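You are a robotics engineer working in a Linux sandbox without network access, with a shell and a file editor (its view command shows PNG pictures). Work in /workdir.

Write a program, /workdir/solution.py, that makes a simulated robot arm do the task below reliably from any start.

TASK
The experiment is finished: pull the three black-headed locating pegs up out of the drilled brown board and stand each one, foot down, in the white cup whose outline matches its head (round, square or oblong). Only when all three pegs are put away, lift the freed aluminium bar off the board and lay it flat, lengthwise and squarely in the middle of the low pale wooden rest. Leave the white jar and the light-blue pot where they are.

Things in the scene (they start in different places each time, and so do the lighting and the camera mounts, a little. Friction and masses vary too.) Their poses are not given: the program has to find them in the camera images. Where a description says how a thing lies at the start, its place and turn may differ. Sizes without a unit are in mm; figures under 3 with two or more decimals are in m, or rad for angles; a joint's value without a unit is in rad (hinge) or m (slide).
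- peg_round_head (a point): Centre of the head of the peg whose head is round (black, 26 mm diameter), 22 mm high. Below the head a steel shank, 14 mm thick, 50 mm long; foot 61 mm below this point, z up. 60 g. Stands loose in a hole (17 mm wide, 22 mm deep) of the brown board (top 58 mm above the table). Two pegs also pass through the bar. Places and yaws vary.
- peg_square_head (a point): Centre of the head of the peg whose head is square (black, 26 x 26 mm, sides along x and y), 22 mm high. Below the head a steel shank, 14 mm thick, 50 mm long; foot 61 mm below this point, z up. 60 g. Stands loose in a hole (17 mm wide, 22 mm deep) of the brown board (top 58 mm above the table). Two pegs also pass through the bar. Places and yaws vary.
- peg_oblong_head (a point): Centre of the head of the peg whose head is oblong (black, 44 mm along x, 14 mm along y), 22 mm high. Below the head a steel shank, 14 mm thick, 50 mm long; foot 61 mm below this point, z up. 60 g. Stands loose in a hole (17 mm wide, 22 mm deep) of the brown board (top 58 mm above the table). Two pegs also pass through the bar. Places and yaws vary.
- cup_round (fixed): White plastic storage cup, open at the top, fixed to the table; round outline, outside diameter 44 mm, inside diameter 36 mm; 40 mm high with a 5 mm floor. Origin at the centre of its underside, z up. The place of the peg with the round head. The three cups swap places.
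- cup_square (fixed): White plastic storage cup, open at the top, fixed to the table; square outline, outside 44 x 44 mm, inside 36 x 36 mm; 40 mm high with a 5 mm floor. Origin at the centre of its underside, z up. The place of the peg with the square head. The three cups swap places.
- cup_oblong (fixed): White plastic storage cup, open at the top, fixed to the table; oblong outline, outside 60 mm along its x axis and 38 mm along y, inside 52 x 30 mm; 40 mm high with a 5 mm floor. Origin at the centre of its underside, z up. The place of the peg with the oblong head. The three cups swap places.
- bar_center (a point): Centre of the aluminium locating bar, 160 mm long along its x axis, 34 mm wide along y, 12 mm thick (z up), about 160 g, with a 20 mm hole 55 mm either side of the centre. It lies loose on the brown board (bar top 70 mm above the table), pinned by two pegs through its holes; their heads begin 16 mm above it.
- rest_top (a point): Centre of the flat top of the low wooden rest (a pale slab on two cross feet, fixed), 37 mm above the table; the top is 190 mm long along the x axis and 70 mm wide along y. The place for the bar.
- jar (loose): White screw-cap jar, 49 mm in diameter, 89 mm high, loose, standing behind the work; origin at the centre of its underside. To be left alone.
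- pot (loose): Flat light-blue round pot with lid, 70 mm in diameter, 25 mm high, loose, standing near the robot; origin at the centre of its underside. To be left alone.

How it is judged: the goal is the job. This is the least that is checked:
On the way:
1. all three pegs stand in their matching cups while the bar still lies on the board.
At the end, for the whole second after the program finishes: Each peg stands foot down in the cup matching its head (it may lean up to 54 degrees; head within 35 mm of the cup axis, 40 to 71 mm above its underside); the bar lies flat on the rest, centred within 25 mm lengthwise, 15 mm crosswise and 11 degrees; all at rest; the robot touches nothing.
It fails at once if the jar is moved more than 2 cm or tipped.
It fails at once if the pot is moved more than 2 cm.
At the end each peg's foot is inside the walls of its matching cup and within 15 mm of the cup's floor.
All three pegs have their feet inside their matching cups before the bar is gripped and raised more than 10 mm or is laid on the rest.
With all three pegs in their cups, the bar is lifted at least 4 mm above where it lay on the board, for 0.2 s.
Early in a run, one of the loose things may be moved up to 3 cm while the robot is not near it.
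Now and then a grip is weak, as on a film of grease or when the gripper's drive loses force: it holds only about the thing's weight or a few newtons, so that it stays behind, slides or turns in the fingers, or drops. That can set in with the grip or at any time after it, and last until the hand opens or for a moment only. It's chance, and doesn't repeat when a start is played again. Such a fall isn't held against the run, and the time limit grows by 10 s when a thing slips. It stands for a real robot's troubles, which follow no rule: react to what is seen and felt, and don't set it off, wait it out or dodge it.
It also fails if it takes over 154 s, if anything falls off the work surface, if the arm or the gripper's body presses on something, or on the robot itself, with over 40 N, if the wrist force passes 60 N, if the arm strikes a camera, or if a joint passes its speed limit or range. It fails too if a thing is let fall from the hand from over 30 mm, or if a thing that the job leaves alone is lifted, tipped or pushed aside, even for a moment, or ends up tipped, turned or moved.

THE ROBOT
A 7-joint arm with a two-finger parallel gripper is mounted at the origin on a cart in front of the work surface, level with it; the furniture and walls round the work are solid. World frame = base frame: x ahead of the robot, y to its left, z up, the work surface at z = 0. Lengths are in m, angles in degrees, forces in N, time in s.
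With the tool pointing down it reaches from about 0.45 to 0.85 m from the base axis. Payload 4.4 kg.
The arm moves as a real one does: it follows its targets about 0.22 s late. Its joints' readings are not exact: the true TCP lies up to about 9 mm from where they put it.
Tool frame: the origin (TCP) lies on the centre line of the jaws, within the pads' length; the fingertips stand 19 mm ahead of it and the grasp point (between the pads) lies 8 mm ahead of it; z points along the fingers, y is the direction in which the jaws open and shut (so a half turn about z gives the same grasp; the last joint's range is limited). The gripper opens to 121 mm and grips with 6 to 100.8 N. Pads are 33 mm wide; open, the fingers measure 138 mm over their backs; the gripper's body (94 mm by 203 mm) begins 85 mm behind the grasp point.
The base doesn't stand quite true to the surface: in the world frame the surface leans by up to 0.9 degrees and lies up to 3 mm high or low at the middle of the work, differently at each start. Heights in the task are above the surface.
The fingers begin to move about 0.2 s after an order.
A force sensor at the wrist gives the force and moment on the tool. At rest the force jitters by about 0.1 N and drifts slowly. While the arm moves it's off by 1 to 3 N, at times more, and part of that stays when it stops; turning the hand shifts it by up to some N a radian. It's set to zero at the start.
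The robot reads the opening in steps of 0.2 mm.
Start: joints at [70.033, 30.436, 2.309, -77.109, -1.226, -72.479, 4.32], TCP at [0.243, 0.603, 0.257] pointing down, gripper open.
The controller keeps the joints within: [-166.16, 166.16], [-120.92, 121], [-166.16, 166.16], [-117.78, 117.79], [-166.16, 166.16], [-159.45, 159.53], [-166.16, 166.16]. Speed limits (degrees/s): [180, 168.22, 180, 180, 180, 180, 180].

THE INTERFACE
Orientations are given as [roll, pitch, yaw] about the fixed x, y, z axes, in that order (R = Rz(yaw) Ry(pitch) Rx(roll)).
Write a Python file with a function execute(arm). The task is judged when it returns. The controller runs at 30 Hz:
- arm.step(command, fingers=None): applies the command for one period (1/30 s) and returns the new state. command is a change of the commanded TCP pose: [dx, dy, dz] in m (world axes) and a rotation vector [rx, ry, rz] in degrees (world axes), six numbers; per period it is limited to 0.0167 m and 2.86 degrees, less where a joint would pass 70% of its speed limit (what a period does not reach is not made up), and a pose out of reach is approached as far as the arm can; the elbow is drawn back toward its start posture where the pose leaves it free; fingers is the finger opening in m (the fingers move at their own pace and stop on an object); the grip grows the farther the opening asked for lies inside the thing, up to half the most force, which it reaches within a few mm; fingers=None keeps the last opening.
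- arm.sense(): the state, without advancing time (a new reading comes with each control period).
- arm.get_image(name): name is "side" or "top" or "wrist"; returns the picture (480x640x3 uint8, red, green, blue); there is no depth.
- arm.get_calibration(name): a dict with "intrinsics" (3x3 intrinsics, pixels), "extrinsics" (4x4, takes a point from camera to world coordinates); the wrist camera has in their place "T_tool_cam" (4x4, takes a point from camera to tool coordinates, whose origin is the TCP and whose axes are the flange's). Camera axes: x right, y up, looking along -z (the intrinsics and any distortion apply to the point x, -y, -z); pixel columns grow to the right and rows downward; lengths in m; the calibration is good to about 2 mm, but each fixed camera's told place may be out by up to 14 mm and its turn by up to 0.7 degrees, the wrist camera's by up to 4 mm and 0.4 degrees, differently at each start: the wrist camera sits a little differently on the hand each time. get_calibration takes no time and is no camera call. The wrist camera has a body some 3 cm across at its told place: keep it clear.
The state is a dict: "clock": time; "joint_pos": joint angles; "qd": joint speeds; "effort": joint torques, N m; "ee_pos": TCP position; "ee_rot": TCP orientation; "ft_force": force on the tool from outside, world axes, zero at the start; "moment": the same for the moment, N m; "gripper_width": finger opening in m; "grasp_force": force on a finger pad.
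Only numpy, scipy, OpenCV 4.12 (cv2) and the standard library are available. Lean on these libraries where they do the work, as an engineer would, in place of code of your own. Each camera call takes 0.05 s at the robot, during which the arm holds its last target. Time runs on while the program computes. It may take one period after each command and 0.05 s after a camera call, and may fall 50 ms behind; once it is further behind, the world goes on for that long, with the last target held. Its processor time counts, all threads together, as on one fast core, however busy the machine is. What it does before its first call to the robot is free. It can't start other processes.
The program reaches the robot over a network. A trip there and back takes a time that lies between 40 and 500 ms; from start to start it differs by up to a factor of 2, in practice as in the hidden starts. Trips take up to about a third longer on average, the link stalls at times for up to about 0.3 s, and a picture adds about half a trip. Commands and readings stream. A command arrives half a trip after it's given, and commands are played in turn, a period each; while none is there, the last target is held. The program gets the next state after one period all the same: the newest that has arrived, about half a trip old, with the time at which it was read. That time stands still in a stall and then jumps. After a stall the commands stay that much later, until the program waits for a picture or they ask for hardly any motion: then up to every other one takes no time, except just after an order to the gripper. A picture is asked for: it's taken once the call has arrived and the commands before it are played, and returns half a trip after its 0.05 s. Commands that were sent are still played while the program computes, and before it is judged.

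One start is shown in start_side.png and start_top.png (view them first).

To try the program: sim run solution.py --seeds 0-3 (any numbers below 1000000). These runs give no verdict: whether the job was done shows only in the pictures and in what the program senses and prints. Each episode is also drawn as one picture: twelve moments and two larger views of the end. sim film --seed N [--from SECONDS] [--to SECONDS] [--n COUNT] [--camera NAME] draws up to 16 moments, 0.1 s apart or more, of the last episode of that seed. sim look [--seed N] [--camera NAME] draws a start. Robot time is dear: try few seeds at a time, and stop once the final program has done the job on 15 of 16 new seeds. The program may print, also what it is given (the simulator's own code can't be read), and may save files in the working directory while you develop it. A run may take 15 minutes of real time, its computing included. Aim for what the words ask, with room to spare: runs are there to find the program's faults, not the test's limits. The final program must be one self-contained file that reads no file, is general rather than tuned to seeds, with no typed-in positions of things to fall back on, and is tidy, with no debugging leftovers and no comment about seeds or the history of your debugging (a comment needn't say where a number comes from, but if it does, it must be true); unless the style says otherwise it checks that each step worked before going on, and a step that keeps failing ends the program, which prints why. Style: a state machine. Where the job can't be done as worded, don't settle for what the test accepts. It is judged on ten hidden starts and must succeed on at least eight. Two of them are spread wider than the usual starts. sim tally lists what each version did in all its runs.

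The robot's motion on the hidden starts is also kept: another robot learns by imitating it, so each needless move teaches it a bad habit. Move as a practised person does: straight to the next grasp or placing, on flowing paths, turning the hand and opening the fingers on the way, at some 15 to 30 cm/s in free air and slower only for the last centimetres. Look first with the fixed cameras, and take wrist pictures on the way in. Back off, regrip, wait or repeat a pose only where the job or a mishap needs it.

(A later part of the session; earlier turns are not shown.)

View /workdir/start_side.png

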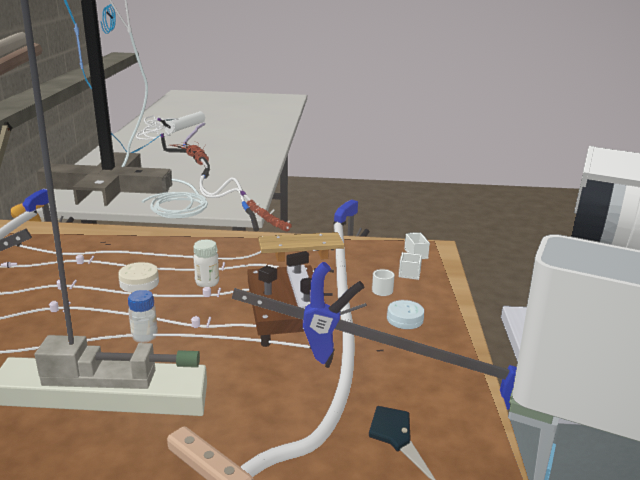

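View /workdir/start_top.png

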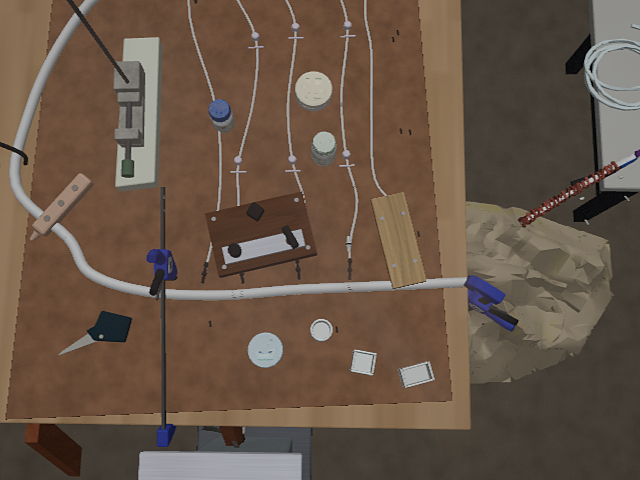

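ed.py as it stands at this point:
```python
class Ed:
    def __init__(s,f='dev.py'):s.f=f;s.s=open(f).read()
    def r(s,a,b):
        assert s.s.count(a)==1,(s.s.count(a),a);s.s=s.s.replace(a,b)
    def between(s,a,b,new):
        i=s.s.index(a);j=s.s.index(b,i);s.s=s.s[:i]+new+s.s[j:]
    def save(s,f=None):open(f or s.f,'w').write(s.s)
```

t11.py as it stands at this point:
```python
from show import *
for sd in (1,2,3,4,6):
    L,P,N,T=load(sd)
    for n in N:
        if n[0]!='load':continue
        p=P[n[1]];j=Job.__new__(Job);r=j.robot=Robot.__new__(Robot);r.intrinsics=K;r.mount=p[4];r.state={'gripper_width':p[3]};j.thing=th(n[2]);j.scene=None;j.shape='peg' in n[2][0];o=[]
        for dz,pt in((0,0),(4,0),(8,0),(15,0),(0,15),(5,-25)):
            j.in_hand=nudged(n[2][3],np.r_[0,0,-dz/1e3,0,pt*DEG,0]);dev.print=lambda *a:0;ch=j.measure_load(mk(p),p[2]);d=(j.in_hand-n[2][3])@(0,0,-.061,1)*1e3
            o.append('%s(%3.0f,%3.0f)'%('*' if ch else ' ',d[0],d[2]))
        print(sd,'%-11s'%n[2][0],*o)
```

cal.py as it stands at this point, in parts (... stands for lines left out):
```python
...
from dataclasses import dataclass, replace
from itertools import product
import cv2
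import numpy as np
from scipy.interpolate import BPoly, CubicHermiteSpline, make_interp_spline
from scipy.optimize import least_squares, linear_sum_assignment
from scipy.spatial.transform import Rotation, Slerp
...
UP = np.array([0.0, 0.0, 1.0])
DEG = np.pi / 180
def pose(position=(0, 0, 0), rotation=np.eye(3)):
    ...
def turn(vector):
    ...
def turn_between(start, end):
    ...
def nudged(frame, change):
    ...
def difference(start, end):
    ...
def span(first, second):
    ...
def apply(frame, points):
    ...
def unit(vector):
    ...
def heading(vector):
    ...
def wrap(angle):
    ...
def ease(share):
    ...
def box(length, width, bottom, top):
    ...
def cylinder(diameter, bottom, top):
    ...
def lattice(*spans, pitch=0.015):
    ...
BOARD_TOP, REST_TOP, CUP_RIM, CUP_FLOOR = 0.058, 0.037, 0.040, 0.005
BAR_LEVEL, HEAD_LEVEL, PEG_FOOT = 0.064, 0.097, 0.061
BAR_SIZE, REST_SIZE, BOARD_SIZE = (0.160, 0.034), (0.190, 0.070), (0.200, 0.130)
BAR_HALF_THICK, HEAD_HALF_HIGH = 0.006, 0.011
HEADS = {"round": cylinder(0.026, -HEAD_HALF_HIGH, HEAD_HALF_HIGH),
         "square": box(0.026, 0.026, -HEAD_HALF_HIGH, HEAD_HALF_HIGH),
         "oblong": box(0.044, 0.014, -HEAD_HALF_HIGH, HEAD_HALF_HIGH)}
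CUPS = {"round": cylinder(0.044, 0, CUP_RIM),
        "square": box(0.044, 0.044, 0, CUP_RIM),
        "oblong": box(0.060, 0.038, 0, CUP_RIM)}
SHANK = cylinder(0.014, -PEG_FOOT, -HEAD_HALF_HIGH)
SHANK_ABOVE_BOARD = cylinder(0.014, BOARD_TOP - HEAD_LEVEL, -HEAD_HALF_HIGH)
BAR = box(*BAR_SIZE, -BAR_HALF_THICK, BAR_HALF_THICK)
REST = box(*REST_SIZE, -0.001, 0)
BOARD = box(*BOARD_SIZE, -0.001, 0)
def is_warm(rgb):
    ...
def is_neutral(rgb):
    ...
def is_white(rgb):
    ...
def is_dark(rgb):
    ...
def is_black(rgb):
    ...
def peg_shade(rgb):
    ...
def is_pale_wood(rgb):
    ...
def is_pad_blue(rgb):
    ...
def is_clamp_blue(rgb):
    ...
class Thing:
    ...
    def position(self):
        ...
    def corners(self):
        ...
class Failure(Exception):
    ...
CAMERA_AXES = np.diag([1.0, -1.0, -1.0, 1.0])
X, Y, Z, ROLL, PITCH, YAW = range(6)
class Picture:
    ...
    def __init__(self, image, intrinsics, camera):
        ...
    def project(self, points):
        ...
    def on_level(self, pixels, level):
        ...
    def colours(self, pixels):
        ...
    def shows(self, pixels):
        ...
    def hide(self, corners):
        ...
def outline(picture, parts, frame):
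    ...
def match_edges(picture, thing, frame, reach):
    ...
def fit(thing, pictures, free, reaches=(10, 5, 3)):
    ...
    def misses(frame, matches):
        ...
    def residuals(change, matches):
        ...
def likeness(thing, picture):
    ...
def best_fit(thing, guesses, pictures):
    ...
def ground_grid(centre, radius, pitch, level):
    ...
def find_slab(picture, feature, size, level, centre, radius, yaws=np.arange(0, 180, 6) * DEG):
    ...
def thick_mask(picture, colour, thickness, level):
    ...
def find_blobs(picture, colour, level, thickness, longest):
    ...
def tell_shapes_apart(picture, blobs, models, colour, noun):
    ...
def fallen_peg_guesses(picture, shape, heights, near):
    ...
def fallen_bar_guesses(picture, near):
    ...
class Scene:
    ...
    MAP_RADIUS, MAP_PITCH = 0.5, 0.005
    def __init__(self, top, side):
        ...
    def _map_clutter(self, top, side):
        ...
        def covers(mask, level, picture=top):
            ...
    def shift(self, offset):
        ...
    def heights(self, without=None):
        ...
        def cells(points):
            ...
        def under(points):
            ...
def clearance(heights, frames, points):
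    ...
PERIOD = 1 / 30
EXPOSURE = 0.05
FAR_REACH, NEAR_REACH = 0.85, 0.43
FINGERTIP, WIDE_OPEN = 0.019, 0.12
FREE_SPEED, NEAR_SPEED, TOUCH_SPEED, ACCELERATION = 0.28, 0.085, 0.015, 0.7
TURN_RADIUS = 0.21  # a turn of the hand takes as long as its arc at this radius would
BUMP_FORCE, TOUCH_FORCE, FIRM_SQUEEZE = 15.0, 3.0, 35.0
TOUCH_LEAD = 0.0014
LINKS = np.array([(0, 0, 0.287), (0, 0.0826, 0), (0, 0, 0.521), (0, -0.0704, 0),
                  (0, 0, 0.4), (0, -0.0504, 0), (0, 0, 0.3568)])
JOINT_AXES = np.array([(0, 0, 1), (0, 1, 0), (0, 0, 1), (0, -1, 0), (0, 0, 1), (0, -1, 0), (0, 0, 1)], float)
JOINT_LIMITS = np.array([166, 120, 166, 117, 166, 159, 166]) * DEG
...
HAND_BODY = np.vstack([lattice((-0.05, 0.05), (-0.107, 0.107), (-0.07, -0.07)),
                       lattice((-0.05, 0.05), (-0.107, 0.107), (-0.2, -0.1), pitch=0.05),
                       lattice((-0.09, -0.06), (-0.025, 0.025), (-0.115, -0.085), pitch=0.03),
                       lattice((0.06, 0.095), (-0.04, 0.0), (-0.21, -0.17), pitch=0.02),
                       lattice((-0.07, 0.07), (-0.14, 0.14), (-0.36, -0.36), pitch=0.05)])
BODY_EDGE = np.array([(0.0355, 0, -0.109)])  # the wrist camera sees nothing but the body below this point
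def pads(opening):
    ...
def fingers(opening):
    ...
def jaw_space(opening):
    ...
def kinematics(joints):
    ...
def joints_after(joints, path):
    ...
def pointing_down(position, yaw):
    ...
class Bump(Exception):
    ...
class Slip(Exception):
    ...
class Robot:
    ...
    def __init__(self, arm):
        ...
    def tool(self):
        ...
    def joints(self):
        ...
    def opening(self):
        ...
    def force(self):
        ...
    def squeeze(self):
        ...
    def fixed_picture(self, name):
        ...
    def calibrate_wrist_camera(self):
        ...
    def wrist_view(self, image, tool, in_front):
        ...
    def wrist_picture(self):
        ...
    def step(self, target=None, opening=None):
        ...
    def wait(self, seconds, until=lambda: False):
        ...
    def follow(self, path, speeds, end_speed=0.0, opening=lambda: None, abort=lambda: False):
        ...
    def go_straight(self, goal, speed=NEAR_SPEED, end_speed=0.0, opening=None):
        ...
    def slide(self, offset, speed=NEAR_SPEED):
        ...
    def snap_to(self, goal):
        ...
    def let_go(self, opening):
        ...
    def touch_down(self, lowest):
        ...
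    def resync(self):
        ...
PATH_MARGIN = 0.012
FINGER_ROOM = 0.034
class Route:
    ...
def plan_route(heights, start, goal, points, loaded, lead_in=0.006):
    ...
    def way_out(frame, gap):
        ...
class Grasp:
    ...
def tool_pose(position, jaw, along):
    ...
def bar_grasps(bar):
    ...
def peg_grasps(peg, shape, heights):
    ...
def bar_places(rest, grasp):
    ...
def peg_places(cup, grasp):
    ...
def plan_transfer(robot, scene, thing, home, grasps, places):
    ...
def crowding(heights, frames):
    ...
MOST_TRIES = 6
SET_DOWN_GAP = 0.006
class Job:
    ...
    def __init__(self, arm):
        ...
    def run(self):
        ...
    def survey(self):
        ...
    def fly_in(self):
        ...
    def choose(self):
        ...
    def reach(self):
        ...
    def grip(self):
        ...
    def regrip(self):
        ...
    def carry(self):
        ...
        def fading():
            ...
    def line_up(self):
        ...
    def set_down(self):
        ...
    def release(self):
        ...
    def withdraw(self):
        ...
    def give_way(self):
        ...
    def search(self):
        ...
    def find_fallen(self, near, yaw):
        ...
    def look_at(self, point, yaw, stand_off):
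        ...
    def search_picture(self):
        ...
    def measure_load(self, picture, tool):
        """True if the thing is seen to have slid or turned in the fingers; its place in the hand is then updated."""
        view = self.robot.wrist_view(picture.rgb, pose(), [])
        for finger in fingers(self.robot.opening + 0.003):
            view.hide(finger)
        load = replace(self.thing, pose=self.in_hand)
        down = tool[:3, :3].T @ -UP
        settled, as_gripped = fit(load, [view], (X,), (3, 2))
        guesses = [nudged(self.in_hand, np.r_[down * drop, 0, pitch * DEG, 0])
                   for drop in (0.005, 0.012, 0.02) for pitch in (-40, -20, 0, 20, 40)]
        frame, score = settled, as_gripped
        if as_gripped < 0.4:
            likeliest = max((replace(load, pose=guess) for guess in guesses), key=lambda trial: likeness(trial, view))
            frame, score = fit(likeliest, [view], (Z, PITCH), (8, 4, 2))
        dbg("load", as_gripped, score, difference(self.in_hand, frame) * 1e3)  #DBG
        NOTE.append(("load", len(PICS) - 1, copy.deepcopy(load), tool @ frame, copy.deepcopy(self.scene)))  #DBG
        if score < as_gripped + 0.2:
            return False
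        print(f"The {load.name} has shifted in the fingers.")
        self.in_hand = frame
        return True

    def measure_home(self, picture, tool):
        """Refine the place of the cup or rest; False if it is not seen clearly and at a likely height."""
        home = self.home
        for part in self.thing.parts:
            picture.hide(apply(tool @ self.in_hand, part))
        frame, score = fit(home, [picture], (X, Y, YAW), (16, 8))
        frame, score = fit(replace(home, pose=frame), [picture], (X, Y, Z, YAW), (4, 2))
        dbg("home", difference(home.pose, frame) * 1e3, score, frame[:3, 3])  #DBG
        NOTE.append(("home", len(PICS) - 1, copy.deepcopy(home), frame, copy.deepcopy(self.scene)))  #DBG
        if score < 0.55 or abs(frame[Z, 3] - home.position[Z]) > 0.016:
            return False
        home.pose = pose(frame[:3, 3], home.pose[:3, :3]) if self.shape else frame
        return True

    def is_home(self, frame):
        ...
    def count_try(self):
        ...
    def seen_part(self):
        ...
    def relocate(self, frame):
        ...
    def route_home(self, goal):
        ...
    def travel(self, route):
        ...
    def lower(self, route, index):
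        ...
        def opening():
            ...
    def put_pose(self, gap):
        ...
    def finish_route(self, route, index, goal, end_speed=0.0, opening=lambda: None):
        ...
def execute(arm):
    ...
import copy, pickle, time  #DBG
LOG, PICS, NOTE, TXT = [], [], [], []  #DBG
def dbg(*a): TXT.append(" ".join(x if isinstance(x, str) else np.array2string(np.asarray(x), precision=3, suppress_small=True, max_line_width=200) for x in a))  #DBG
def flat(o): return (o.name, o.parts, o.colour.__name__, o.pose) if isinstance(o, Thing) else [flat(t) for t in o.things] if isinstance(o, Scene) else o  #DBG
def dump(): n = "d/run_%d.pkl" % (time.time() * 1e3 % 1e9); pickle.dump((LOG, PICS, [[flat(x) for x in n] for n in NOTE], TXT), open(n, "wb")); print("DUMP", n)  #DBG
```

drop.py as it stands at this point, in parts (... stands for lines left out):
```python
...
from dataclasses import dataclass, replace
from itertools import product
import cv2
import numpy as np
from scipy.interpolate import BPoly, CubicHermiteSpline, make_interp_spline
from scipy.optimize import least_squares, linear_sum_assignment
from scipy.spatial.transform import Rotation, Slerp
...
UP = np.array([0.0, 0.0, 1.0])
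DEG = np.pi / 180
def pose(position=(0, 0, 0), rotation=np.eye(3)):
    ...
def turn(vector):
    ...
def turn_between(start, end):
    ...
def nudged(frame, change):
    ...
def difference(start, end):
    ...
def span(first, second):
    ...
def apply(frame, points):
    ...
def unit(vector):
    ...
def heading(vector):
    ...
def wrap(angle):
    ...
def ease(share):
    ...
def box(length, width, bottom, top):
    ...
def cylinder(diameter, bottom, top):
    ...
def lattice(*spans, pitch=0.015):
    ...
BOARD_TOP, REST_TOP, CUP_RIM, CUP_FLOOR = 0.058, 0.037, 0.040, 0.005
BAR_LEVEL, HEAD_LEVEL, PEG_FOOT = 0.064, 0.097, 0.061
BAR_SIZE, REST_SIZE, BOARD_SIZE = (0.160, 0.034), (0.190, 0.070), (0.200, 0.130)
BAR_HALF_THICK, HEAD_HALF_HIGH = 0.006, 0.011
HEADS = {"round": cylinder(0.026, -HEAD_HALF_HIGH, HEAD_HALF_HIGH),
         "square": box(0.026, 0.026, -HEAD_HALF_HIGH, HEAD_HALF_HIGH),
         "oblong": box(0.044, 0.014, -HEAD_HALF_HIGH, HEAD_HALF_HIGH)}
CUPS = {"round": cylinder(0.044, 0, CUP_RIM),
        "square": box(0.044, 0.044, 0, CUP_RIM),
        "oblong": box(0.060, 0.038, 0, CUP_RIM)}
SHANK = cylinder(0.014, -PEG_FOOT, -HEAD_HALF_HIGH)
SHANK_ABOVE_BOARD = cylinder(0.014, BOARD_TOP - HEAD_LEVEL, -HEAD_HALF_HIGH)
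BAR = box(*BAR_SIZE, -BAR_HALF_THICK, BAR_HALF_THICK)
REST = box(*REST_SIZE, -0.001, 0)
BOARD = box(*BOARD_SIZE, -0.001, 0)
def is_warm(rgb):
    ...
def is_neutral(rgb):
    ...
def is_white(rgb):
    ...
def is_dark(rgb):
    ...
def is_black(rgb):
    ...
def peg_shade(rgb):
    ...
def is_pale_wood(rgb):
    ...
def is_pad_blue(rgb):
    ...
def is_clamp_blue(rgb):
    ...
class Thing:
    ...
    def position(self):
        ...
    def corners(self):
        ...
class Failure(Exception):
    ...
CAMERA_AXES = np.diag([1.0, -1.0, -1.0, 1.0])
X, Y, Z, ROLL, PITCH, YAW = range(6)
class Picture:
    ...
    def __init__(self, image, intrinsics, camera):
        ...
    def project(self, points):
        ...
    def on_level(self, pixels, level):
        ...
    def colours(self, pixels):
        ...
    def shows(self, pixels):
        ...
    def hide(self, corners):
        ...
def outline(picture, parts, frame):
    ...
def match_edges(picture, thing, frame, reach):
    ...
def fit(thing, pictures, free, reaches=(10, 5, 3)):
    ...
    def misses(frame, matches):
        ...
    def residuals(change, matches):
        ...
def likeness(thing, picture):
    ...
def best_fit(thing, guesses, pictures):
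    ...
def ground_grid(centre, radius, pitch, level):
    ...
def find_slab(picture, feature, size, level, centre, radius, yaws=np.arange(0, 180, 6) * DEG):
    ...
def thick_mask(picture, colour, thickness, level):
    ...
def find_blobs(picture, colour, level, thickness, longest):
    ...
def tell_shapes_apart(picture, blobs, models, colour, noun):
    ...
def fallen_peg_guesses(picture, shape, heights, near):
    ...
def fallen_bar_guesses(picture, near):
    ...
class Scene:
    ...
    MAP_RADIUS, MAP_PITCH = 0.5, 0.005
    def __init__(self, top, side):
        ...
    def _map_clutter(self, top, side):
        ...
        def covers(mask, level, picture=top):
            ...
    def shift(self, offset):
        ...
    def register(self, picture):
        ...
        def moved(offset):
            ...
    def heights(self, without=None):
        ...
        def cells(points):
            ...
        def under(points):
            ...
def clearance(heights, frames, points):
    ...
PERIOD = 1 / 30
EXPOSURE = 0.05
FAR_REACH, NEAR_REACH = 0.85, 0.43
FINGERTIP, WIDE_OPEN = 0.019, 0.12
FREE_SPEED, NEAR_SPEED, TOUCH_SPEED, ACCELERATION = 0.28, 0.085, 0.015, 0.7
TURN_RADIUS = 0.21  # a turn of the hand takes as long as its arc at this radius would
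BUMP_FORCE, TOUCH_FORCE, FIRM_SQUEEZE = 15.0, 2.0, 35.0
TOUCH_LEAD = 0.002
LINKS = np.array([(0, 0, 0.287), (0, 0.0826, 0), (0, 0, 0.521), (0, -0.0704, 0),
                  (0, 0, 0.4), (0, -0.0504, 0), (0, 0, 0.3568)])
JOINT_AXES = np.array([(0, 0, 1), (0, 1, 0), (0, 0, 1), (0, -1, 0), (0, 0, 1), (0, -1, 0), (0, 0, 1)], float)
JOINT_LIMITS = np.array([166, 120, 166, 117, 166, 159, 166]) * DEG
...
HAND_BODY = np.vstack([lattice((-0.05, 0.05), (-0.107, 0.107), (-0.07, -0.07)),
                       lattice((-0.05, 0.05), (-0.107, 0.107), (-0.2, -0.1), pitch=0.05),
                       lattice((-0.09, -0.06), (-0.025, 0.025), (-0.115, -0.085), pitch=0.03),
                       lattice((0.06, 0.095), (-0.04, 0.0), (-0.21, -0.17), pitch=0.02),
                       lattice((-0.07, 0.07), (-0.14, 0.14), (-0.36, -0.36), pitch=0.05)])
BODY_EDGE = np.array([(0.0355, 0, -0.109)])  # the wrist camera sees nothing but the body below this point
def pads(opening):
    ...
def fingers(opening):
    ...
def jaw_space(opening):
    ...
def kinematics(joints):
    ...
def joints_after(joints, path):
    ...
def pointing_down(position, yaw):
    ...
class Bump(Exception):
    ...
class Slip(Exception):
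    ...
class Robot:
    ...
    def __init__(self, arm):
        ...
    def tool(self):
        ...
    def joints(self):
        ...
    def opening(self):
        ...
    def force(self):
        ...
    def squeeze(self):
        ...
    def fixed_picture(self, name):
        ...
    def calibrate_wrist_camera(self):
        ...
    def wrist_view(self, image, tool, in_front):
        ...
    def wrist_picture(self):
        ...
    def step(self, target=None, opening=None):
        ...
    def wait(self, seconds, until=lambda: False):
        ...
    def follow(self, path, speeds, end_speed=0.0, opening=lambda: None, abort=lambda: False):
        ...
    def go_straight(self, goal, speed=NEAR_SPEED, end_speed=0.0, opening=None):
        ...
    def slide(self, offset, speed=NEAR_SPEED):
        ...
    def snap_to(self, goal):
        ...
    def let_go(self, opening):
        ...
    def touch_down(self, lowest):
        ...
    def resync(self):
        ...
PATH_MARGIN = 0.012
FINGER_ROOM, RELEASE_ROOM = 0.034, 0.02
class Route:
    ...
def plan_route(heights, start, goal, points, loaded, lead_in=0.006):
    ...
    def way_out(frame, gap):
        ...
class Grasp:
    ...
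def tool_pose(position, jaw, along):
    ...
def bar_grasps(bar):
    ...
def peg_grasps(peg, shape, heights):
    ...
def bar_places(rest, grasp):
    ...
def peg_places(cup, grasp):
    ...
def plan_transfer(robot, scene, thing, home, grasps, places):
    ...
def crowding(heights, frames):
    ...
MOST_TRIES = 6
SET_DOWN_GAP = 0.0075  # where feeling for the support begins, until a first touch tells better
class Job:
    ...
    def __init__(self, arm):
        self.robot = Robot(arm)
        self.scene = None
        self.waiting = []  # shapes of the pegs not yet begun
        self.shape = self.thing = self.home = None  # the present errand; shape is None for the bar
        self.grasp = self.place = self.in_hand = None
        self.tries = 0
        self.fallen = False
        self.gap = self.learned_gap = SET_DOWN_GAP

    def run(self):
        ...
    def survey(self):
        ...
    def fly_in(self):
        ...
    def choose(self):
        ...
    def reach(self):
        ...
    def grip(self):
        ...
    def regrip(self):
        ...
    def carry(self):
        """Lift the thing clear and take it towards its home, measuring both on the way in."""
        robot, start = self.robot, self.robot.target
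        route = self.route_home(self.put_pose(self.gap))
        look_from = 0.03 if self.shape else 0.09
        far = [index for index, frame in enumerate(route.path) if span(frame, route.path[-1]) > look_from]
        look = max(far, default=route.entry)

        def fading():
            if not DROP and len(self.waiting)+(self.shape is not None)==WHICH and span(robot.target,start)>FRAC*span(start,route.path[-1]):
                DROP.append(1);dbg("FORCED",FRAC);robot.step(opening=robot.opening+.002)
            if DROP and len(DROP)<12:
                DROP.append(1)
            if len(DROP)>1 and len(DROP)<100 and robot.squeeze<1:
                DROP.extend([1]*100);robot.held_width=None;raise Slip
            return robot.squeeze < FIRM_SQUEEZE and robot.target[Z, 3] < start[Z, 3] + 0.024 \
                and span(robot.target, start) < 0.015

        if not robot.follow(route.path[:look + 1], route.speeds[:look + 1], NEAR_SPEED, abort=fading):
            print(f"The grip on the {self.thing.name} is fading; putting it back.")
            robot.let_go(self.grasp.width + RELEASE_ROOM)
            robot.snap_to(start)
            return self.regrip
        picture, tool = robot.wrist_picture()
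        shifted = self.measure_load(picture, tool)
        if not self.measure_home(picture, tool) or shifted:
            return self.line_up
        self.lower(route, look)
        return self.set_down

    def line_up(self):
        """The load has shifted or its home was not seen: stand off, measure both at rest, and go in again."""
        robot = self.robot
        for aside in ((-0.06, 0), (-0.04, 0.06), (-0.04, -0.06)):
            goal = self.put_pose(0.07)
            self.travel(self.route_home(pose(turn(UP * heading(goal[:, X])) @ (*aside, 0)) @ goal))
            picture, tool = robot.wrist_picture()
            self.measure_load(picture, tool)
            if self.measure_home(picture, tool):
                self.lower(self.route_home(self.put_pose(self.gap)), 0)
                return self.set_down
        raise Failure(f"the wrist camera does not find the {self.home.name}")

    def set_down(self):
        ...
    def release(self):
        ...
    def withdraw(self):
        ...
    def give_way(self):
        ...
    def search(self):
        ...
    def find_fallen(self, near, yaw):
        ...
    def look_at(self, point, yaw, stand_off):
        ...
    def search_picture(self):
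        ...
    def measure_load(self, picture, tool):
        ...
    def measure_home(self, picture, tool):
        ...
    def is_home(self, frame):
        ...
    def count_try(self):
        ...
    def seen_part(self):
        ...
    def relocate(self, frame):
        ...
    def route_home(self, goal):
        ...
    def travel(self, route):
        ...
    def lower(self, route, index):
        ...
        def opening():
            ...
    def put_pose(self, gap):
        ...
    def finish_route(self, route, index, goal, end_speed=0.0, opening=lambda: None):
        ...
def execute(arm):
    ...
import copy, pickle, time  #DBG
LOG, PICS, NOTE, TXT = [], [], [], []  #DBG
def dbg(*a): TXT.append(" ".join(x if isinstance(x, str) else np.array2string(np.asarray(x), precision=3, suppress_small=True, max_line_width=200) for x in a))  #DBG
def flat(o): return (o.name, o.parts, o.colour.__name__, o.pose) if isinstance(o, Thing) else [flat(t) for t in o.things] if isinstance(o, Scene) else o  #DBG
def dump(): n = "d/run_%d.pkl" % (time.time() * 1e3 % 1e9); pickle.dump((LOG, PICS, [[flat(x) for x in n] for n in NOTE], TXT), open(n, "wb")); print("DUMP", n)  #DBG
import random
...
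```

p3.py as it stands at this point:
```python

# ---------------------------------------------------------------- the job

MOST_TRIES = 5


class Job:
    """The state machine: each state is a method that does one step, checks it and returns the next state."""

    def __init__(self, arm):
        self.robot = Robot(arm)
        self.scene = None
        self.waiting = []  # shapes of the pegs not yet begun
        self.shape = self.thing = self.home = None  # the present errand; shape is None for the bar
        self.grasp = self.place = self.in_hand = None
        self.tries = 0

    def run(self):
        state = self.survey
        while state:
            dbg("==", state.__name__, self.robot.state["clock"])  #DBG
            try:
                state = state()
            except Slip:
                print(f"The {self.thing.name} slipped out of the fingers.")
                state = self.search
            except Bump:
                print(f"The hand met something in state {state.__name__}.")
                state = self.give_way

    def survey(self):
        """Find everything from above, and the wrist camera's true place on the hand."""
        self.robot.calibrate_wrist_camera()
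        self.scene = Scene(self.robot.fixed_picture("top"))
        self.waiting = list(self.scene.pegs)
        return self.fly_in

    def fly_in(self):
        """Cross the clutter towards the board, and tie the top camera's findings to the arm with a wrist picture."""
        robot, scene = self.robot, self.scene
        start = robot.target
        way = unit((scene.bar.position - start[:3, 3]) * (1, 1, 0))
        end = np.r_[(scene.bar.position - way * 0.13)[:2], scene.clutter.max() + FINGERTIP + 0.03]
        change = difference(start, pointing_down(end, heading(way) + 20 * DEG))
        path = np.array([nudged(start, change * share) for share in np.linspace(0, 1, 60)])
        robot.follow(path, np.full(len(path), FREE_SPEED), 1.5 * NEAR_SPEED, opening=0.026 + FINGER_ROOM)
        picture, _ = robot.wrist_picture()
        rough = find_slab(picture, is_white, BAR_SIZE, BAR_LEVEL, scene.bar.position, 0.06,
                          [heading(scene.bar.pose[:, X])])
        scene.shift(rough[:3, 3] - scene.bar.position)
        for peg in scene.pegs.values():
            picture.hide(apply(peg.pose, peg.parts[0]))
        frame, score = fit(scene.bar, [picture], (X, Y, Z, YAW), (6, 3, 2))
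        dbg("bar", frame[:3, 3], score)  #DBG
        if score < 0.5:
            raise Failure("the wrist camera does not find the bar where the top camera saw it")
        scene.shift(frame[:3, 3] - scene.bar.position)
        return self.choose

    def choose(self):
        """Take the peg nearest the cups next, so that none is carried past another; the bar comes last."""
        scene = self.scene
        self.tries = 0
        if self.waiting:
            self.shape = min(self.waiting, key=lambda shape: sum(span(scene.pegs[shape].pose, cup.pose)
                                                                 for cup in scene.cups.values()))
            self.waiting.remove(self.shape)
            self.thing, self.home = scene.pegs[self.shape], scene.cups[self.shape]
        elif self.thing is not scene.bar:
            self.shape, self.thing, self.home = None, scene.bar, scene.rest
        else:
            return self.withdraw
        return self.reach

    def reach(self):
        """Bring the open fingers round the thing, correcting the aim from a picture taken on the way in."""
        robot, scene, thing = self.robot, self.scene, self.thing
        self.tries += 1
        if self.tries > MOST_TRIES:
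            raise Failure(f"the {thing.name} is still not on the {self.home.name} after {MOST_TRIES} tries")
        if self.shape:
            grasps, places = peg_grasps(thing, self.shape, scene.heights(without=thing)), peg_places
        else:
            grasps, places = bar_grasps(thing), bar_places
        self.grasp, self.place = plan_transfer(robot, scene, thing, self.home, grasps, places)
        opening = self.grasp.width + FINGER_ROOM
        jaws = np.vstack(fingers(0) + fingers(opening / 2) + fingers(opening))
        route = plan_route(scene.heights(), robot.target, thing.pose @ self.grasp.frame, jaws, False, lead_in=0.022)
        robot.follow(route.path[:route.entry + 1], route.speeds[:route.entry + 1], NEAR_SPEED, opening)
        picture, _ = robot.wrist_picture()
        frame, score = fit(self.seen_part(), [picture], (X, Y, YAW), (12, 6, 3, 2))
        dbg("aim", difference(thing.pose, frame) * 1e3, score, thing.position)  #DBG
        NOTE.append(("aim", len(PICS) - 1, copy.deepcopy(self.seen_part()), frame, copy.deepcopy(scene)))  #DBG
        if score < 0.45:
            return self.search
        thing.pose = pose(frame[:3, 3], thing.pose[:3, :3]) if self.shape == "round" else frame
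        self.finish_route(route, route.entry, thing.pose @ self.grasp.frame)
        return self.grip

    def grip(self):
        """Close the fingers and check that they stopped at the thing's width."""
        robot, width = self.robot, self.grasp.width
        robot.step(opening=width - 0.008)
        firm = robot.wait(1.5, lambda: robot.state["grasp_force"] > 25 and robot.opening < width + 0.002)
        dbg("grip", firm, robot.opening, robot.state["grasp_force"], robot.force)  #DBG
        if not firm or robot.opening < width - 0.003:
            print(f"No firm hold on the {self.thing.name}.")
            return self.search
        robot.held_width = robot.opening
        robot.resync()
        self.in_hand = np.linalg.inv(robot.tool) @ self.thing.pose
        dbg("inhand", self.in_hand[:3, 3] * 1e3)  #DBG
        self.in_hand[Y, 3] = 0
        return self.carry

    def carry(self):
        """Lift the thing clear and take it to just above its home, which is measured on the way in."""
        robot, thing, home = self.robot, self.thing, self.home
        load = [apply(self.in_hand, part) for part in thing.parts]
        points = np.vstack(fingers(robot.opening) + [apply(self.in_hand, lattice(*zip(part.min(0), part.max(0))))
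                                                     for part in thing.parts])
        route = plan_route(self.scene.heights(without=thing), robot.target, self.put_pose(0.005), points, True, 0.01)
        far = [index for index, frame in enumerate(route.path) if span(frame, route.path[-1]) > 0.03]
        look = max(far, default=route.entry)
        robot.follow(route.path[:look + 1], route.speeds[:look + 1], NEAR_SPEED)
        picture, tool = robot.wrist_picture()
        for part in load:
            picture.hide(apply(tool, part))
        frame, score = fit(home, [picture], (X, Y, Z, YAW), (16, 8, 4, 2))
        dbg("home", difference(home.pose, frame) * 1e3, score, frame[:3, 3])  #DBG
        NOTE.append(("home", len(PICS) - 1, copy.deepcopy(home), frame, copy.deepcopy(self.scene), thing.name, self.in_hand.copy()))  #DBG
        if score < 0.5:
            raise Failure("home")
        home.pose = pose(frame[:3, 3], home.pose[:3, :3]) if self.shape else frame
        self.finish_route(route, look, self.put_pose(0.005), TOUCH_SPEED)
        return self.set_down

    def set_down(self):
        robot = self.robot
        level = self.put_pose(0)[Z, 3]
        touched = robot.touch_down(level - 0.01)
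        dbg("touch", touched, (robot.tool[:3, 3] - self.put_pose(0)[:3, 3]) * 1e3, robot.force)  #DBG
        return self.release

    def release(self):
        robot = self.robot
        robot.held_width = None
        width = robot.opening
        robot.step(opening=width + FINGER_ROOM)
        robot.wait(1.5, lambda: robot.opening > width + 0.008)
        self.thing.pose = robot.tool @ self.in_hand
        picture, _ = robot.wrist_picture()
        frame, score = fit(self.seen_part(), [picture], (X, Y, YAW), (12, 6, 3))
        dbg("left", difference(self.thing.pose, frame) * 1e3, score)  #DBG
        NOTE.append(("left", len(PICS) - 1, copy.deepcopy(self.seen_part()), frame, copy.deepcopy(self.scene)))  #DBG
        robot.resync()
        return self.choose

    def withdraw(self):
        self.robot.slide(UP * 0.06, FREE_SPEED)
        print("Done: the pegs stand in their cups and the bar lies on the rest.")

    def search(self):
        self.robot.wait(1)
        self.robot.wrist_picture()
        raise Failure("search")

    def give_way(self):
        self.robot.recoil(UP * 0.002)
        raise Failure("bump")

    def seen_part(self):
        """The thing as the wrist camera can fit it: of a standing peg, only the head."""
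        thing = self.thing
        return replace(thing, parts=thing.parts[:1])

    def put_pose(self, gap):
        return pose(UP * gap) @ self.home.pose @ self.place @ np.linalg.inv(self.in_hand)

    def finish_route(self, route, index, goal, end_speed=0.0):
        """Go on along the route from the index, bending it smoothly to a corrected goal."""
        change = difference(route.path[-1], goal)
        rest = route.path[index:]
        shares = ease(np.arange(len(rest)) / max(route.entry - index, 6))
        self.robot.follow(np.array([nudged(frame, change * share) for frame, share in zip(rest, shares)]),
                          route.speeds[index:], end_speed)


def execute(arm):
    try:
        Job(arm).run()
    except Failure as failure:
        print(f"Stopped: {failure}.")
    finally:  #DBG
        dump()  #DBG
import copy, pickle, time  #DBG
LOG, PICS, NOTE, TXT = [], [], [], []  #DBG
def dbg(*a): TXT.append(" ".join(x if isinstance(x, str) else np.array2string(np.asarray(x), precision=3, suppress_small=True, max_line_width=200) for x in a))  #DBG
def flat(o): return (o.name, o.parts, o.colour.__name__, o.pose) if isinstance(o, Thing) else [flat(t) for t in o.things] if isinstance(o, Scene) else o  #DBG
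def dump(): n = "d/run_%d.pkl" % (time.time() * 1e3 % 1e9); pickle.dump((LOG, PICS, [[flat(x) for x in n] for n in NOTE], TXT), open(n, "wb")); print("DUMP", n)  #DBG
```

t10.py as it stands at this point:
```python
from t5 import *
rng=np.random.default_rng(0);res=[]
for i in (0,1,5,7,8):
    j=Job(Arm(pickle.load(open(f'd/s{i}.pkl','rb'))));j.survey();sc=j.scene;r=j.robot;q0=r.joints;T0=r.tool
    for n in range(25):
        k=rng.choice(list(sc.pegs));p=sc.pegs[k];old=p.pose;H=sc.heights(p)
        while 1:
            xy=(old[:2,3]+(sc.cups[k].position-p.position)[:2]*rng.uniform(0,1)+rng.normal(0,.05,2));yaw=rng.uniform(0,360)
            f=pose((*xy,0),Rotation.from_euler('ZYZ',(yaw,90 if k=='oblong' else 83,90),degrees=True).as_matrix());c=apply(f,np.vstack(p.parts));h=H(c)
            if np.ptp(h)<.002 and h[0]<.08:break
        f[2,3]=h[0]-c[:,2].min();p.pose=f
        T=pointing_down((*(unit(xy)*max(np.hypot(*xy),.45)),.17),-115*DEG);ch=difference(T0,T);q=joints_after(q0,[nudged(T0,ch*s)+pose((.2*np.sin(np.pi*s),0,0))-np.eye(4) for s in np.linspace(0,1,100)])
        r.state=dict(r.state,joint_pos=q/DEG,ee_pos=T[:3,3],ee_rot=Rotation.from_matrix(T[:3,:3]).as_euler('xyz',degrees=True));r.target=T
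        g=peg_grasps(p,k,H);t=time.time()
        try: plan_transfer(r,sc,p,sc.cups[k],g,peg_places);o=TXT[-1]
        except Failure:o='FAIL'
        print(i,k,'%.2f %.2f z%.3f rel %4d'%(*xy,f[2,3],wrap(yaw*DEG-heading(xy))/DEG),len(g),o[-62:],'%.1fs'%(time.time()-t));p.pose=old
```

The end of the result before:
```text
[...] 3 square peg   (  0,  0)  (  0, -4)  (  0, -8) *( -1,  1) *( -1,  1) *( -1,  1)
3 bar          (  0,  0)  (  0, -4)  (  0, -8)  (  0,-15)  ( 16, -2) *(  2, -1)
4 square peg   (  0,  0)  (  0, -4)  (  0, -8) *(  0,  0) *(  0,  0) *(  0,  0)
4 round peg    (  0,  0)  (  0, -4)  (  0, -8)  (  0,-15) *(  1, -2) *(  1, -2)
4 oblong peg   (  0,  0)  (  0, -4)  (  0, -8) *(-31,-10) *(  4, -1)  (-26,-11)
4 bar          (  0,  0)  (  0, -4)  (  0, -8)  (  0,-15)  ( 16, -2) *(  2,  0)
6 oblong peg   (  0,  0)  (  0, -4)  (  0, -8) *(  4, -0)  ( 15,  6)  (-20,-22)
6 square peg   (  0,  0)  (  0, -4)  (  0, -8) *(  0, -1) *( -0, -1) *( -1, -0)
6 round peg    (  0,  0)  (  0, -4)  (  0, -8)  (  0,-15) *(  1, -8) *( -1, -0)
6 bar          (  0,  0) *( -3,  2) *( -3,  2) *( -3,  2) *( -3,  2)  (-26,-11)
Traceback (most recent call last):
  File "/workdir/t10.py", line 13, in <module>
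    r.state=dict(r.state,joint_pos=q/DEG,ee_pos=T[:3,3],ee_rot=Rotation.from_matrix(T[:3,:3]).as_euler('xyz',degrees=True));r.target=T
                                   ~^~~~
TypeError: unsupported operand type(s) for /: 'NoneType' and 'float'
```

```bash
cd /workdir; python3 - <<'E'
from ed import *
e=Ed()
e.between("        load = replace(self.thing, pose=self.in_hand)","    def measure_home",'''        load = replace(self.thing, pose=self.in_hand)
        # A peg that hangs straight can only slide; the bar, or a peg that was picked up lying, can also turn.
        hanging = self.shape and not self.fallen
        free, pitches = ((Z,), [0]) if hanging else ((Z, PITCH), [-45, -30, -15, 0, 15, 30, 45])
        down = tool[:3, :3].T @ -UP
        frame, score = fit(load, [view], (Z,), (4, 2))
        trials = [replace(load, pose=nudged(self.in_hand, np.r_[down * drop, 0, pitch * DEG, 0]))
                  for drop in ((0.007, 0.014, 0.021) if self.shape else (0,)) for pitch in pitches]
        other, other_score = fit(max(trials, key=lambda trial: likeness(trial, view)), [view], free, (6, 3, 2))
        if other_score > score + (0.05 if hanging else 0.2):
            frame = other
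        change = difference(self.in_hand, frame)
        dbg("load", score, other_score, change * 1e3)  #DBG
        NOTE.append(("load", len(PICS) - 1, copy.deepcopy(load), tool @ frame, copy.deepcopy(self.scene)))  #DBG
        if abs(change[PITCH]) < 10 * DEG and (change[Z] < 0.007 or not self.shape):
            self.sag = np.clip(change[Z] - 0.002, 0, 0.005)
            return False
        print(f"The {load.name} has shifted in the fingers.")
        self.in_hand, self.sag = frame, 0.003
        return True

''')
e.s=e.s.replace("self.put_pose(self.gap)","self.put_pose(self.gap + self.sag)")
e.r("self.gap = self.learned_gap = SET_DOWN_GAP\n","self.gap = self.learned_gap = SET_DOWN_GAP\n        self.sag = 0.0  # how much lower than thought the load may hang\n")
e.r("        self.in_hand[Y, 3] = 0\n","        self.in_hand[Y, 3] = self.sag = 0.0\n")
e.save()
s=open('t10.py').read()
s=s.replace("-115*DEG","heading(xy)-90*DEG").replace("nudged(T0,ch*s)+pose((.2*np.sin(np.pi*s),0,0))-np.eye(4)","pointing_down(T0[:3,3]+ch[:3]*s+(.2*np.sin(np.pi*s),0,0),68*DEG*(1-s)+s*(heading(xy)-90*DEG))")
open('t10.py','w').write(s)
E
python3 t11.py; python3 t10.py
```

```text
0 oblong 0.41 -0.27 z0.007 rel   81 10 plan oblong peg 9.84 0.044 -131.365 -18.327 35. 55. 1.5 0. 0.1s
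0 square 0.51 -0.06 z0.014 rel   37 0 FAIL 0.0s
0 square 0.66 -0.10 z0.072 rel   46 10 plan square peg 3.763 0.026 -142.022 -128.518 45. 38. 0. 0. 0.1s
0 oblong 0.43 -0.28 z0.007 rel  136 0 FAIL 0.0s
0 square 0.40 -0.08 z0.014 rel   64 0 FAIL 0.0s
0 square 0.42 -0.24 z0.014 rel   50 0 FAIL 0.0s
0 square 0.42 -0.12 z0.014 rel  -65 0 FAIL 0.0s
0 square 0.41 -0.24 z0.014 rel  -20 10 plan square peg 6.625 0.026 -50.147 51.482 45. 38. 0. 0. 0.1s
0 oblong 0.45 -0.37 z0.007 rel  -42 0 FAIL 0.0s
0 round 0.25 -0.34 z0.014 rel  121 0 FAIL 0.0s
0 square 0.54 -0.22 z0.014 rel   88 0 FAIL 0.0s
0 oblong 0.38 -0.29 z0.007 rel   -6 8 plan oblong peg 11.603 0.044 -44.09 -138.327 35. 55. 0. 0. 0.1s
0 oblong 0.43 -0.24 z0.007 rel   29 0 FAIL 0.0s
0 round 0.34 -0.29 z0.014 rel  -66 0 FAIL 0.0s
0 round 0.34 -0.43 z0.014 rel -167 2 FAIL 0.0s
0 oblong 0.24 -0.30 z0.007 rel  -38 0 FAIL 0.0s
0 oblong 0.43 -0.30 z0.007 rel  161 0 FAIL 0.0s
0 square 0.61 -0.19 z0.072 rel  -97 0 FAIL 0.0s
0 square 0.72 -0.18 z0.014 rel  109 2 plan square peg 8.133 0.026 -84.71 -83.518 45. 38. 4.5 0. 0.0s
0 oblong 0.41 -0.29 z0.007 rel   20 0 FAIL 0.0s
0 square 0.56 -0.26 z0.014 rel -127 0 FAIL 0.0s
0 oblong 0.42 -0.27 z0.007 rel  -24 0 FAIL 0.0s
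0 square 0.35 -0.14 z0.014 rel  -37 0 FAIL 0.0s
0 round 0.36 -0.26 z0.014 rel  142 10 FAIL 0.1s
0 square 0.43 -0.25 z0.014 rel  123 4 FAIL 0.0s
1 square 0.62 -0.01 z0.072 rel  -72 10 plan square peg 7.948 0.026 -73.595 -141.605 35. 48. 0. 0. 0.1s
1 square 0.50 -0.19 z0.014 rel  -67 0 FAIL 0.0s
1 square 0.58 -0.23 z0.014 rel  -17 0 FAIL 0.0s
1 square 0.34 -0.29 z0.014 rel  108 0 FAIL 0.0s
1 round 0.41 -0.24 z0.014 rel  -10 4 plan round peg 6.411 0.026 -39.943 -152.631 45. 38. 0. 0. 0.0s
1 oblong 0.51 -0.19 z0.007 rel  113 0 FAIL 0.0s
1 round 0.30 -0.23 z0.014 rel   92 10 FAIL 0.1s
1 round 0.49 -0.10 z0.014 rel    3 0 FAIL 0.0s
1 oblong 0.33 -0.23 z0.007 rel  105 10 FAIL 0.1s
1 oblong 0.41 -0.22 z0.007 rel  -95 0 FAIL 0.0s
1 oblong 0.41 -0.22 z0.007 rel  -86 0 FAIL 0.0s
1 oblong 0.53 -0.20 z0.007 rel  -42 10 plan oblong peg 11.128 0.044 -62.891 59.529 45. 44.754 0. 0. 0.1s
1 oblong 0.64 -0.10 z0.065 rel   57 0 FAIL 0.0s
1 square 0.43 -0.25 z0.014 rel   36 0 FAIL 0.0s
1 oblong 0.50 -0.15 z0.007 rel   38 0 FAIL 0.0s
1 square 0.72 0.03 z0.014 rel  -62 4 plan square peg 8.122 0.026 -60.486 -126.605 45. 38. 2.121 0. 0.1s
1 square 0.51 -0.22 z0.014 rel  166 0 FAIL 0.0s
1 square 0.51 -0.21 z0.014 rel   26 8 plan square peg 13.831 0.026 3.552 23.395 35. 48. 4.5 0. 0.1s
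1 round 0.34 -0.28 z0.014 rel   10 10 plan round peg 6.689 0.026 -28.468 -122.631 45. 38. 0. 0. 0.1s
1 square 0.41 -0.21 z0.014 rel  111 0 FAIL 0.0s
1 oblong 0.64 -0.18 z0.007 rel  140 0 FAIL 0.0s
1 square 0.57 -0.20 z0.014 rel -167 0 FAIL 0.0s
1 oblong 0.51 -0.20 z0.007 rel  -64 0 FAIL 0.0s
1 round 0.40 -0.26 z0.014 rel  -36 0 FAIL 0.0s
1 square 0.69 0.03 z0.014 rel -103 0 FAIL 0.0s
5 round 0.45 -0.31 z0.014 rel  -65 0 FAIL 0.0s
5 oblong 0.53 -0.27 z0.007 rel  -96 0 FAIL 0.0s
5 square 0.32 -0.18 z0.014 rel -132 10 FAIL 0.1s
5 oblong 0.52 -0.20 z0.007 rel   93 0 FAIL 0.0s
5 square 0.51 -0.04 z0.014 rel   82 0 FAIL 0.0s
5 oblong 0.44 -0.26 z0.007 rel -155 0 FAIL 0.0s
5 round 0.60 -0.26 z0.014 rel  -82 4 plan round peg 6.777 0.026 -105.732 -151.641 45. 38. 0. 0. 0.1s
5 square 0.59 -0.03 z0.084 rel   90 10 plan square peg 6.99 0.026 -91.861 -86.52 15. 55. 0. 0. 0.0s
5 square 0.59 -0.21 z0.014 rel  -11 0 FAIL 0.0s
5 round 0.60 -0.24 z0.014 rel -124 10 plan round peg 5.871 0.026 33.734 -31.641 35. 48. 0. 0. 0.1s
5 round 0.37 -0.31 z0.014 rel    0 0 FAIL 0.0s
5 round 0.51 -0.11 z0.014 rel   21 0 FAIL 0.0s
5 round 0.68 -0.14 z0.014 rel  142 0 FAIL 0.0s
5 square 0.42 -0.30 z0.014 rel  -87 0 FAIL 0.0s
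5 oblong 0.53 -0.23 z0.007 rel  137 0 FAIL 0.0s
5 oblong 0.41 -0.32 z0.007 rel  -86 0 FAIL 0.0s
5 square 0.51 -0.22 z0.014 rel  140 0 FAIL 0.0s
5 round 0.62 -0.07 z0.072 rel -108 10 plan round peg 5.122 0.026 65.096 -16.641 45. 38. 0. 0. 0.1s
5 square 0.50 -0.05 z0.014 rel   28 0 FAIL 0.0s
5 round 0.45 -0.25 z0.014 rel  179 0 FAIL 0.0s
5 oblong 0.52 -0.25 z0.007 rel   33 10 plan oblong peg 15.505 0.044 8.054 -137.638 45. 45. 5.196 0. 0.1s
5 round 0.26 -0.37 z0.014 rel   65 6 plan round peg 6.116 0.026 -169.017 -106.641 25. 55. 0. 0. 0.1s
5 square 0.36 -0.14 z0.014 rel   84 2 FAIL 0.0s
5 square 0.42 -0.20 z0.014 rel  -67 0 FAIL 0.0s
5 round 0.51 -0.22 z0.014 rel -138 2 FAIL 0.0s
7 round 0.52 -0.21 z0.014 rel -158 6 FAIL 0.1s
7 square 0.39 -0.23 z0.014 rel  -25 10 plan square peg 6.147 0.026 -56.846 -115.099 45. 38. 0. 0. 0.1s
7 oblong 0.29 -0.24 z0.007 rel   47 0 FAIL 0.0s
7 round 0.41 -0.28 z0.014 rel  173 10 plan round peg 9.913 0.026 -40.39 -46.639 2. 66. 0. 0. 0.1s
7 oblong 0.57 -0.25 z0.007 rel  -78 10 plan oblong peg 9.07 0.044 -101.564 -143.146 45. 45. 0. 0. 0.1s
7 square 0.62 -0.12 z0.072 rel   67 0 FAIL 0.0s
7 oblong 0.38 -0.26 z0.007 rel -130 0 FAIL 0.0s
7 square 0.39 -0.32 z0.014 rel  -39 0 FAIL 0.0s
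7 square 0.42 -0.25 z0.014 rel   22 10 plan square peg 9.131 0.026 -8.179 -115.099 45. 38. 2.121 0. 0.1s
7 square 0.44 -0.19 z0.014 rel  -67 0 FAIL 0.0s
7 round 0.32 -0.26 z0.014 rel -129 0 FAIL 0.0s
7 round 0.41 -0.26 z0.014 rel   91 10 plan round peg 4.562 0.026 -120.35 -121.639 35. 48. 0. 0. 0.1s
7 round 0.43 -0.26 z0.014 rel  109 2 FAIL 0.0s
7 round 0.41 -0.23 z0.014 rel   16 10 plan round peg 10.586 0.026 -12.207 28.361 25. 55. 0. 0. 0.2s
7 square 0.42 -0.16 z0.014 rel  -85 10 plan square peg 5.609 0.026 -106.618 -115.099 45. 38. 0. 0. 0.1s
7 round 0.44 -0.25 z0.014 rel  -22 0 FAIL 0.0s
7 oblong 0.52 -0.21 z0.007 rel   32 0 FAIL 0.0s
7 square 0.42 -0.24 z0.014 rel   21 10 plan square peg 9.119 0.026 -8.572 -115.099 45. 38. 2.121 0. 0.1s
7 round 0.35 -0.25 z0.014 rel -166 0 FAIL 0.0s
7 round 0.33 -0.18 z0.014 rel   17 10 plan round peg 7.187 0.026 -11.527 -136.639 45. 38. 0. 0. 0.1s
7 square 0.38 -0.27 z0.014 rel -157 0 FAIL 0.0s
7 round 0.26 -0.27 z0.014 rel  -38 10 plan round peg 7.807 0.026 -85.17 28.361 45. 38. 0. 0. 0.2s
7 square 0.40 -0.31 z0.014 rel -132 0 FAIL 0.0s
7 round 0.43 -0.19 z0.014 rel  -76 0 FAIL 0.0s
7 round 0.56 -0.23 z0.014 rel -117 10 plan round peg 4.585 0.026 39.464 58.361 45. 38. 0. 0. 0.1s
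8 round 0.32 -0.21 z0.014 rel -161 6 FAIL 0.1s
8 round 0.57 -0.20 z0.014 rel    7 0 FAIL 0.0s
8 oblong 0.34 -0.22 z0.007 rel -138 0 FAIL 0.0s
8 round 0.44 -0.20 z0.014 rel   54 0 FAIL 0.0s
8 round 0.38 -0.12 z0.014 rel  -33 0 FAIL 0.0s
8 round 0.58 -0.24 z0.014 rel   85 8 plan round peg 6.997 0.026 -117.24 -122.676 15. 55. 0. 0. 0.1s
8 round 0.35 -0.16 z0.014 rel -108 2 FAIL 0.0s
8 oblong 0.54 -0.25 z0.007 rel -108 0 FAIL 0.0s
8 square 0.61 -0.10 z0.072 rel  115 0 FAIL 0.0s
8 round 0.42 -0.21 z0.014 rel   28 0 FAIL 0.0s
8 round 0.48 -0.21 z0.039 rel  -64 10 plan round peg 7.199 0.026 -87.488 87.324 45. 38. 0. 0. 0.1s
8 square 0.36 -0.25 z0.014 rel  -31 0 FAIL 0.0s
8 round 0.60 -0.10 z0.072 rel  170 0 FAIL 0.0s
8 square 0.28 -0.23 z0.014 rel   -9 10 plan square peg 6.471 0.026 -49.339 -129.697 45. 38. 0. 0. 0.1s
8 square 0.62 -0.06 z0.072 rel  -53 10 plan square peg 6.244 0.026 -58.664 -144.697 45. 38. 0. 0. 0.1s
8 round 0.53 -0.22 z0.014 rel  149 0 FAIL 0.0s
8 square 0.32 -0.15 z0.014 rel   60 10 plan square peg 13.026 0.026 36.07 -129.697 45. 38. 4.975 0. 0.1s
8 oblong 0.54 -0.27 z0.007 rel -163 0 FAIL 0.0s
8 round 0.45 -0.22 z0.014 rel   82 0 FAIL 0.0s
8 oblong 0.37 -0.19 z0.007 rel   49 4 plan oblong peg 18.859 0.044 22.84 17.056 35. 55. 6.364 0. 0.1s
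8 oblong 0.44 -0.21 z0.007 rel  121 0 FAIL 0.0s
8 oblong 0.38 -0.27 z0.007 rel -160 0 FAIL 0.0s
8 square 0.69 -0.12 z0.014 rel   96 0 FAIL 0.0s
8 round 0.53 -0.25 z0.014 rel -136 6 plan round peg 5.445 0.026 17.808 12.324 35. 48. 0. 0. 0.1s
8 round 0.60 -0.24 z0.014 rel -177 10 plan round peg 7.775 0.026 -19.666 12.324 15. 55. 0. 0. 0.1s
Traceback (most recent call last):
  File "/workdir/t11.py", line 8, in <module>
    j.in_hand=nudged(n[2][3],np.r_[0,0,-dz/1e3,0,pt*DEG,0]);dev.print=lambda *a:0;ch=j.measure_load(mk(p),p[2]);d=(j.in_hand-n[2][3])@(0,0,-.061,1)*1e3
                                                                                     ~~~~~~~~~~~~~~^^^^^^^^^^^^
  File "/workdir/dev.py", line 1197, in measure_load
    hanging = self.shape and not self.fallen
                                 ^^^^^^^^^^^
AttributeError: 'Job' object has no attribute 'fallen'
```

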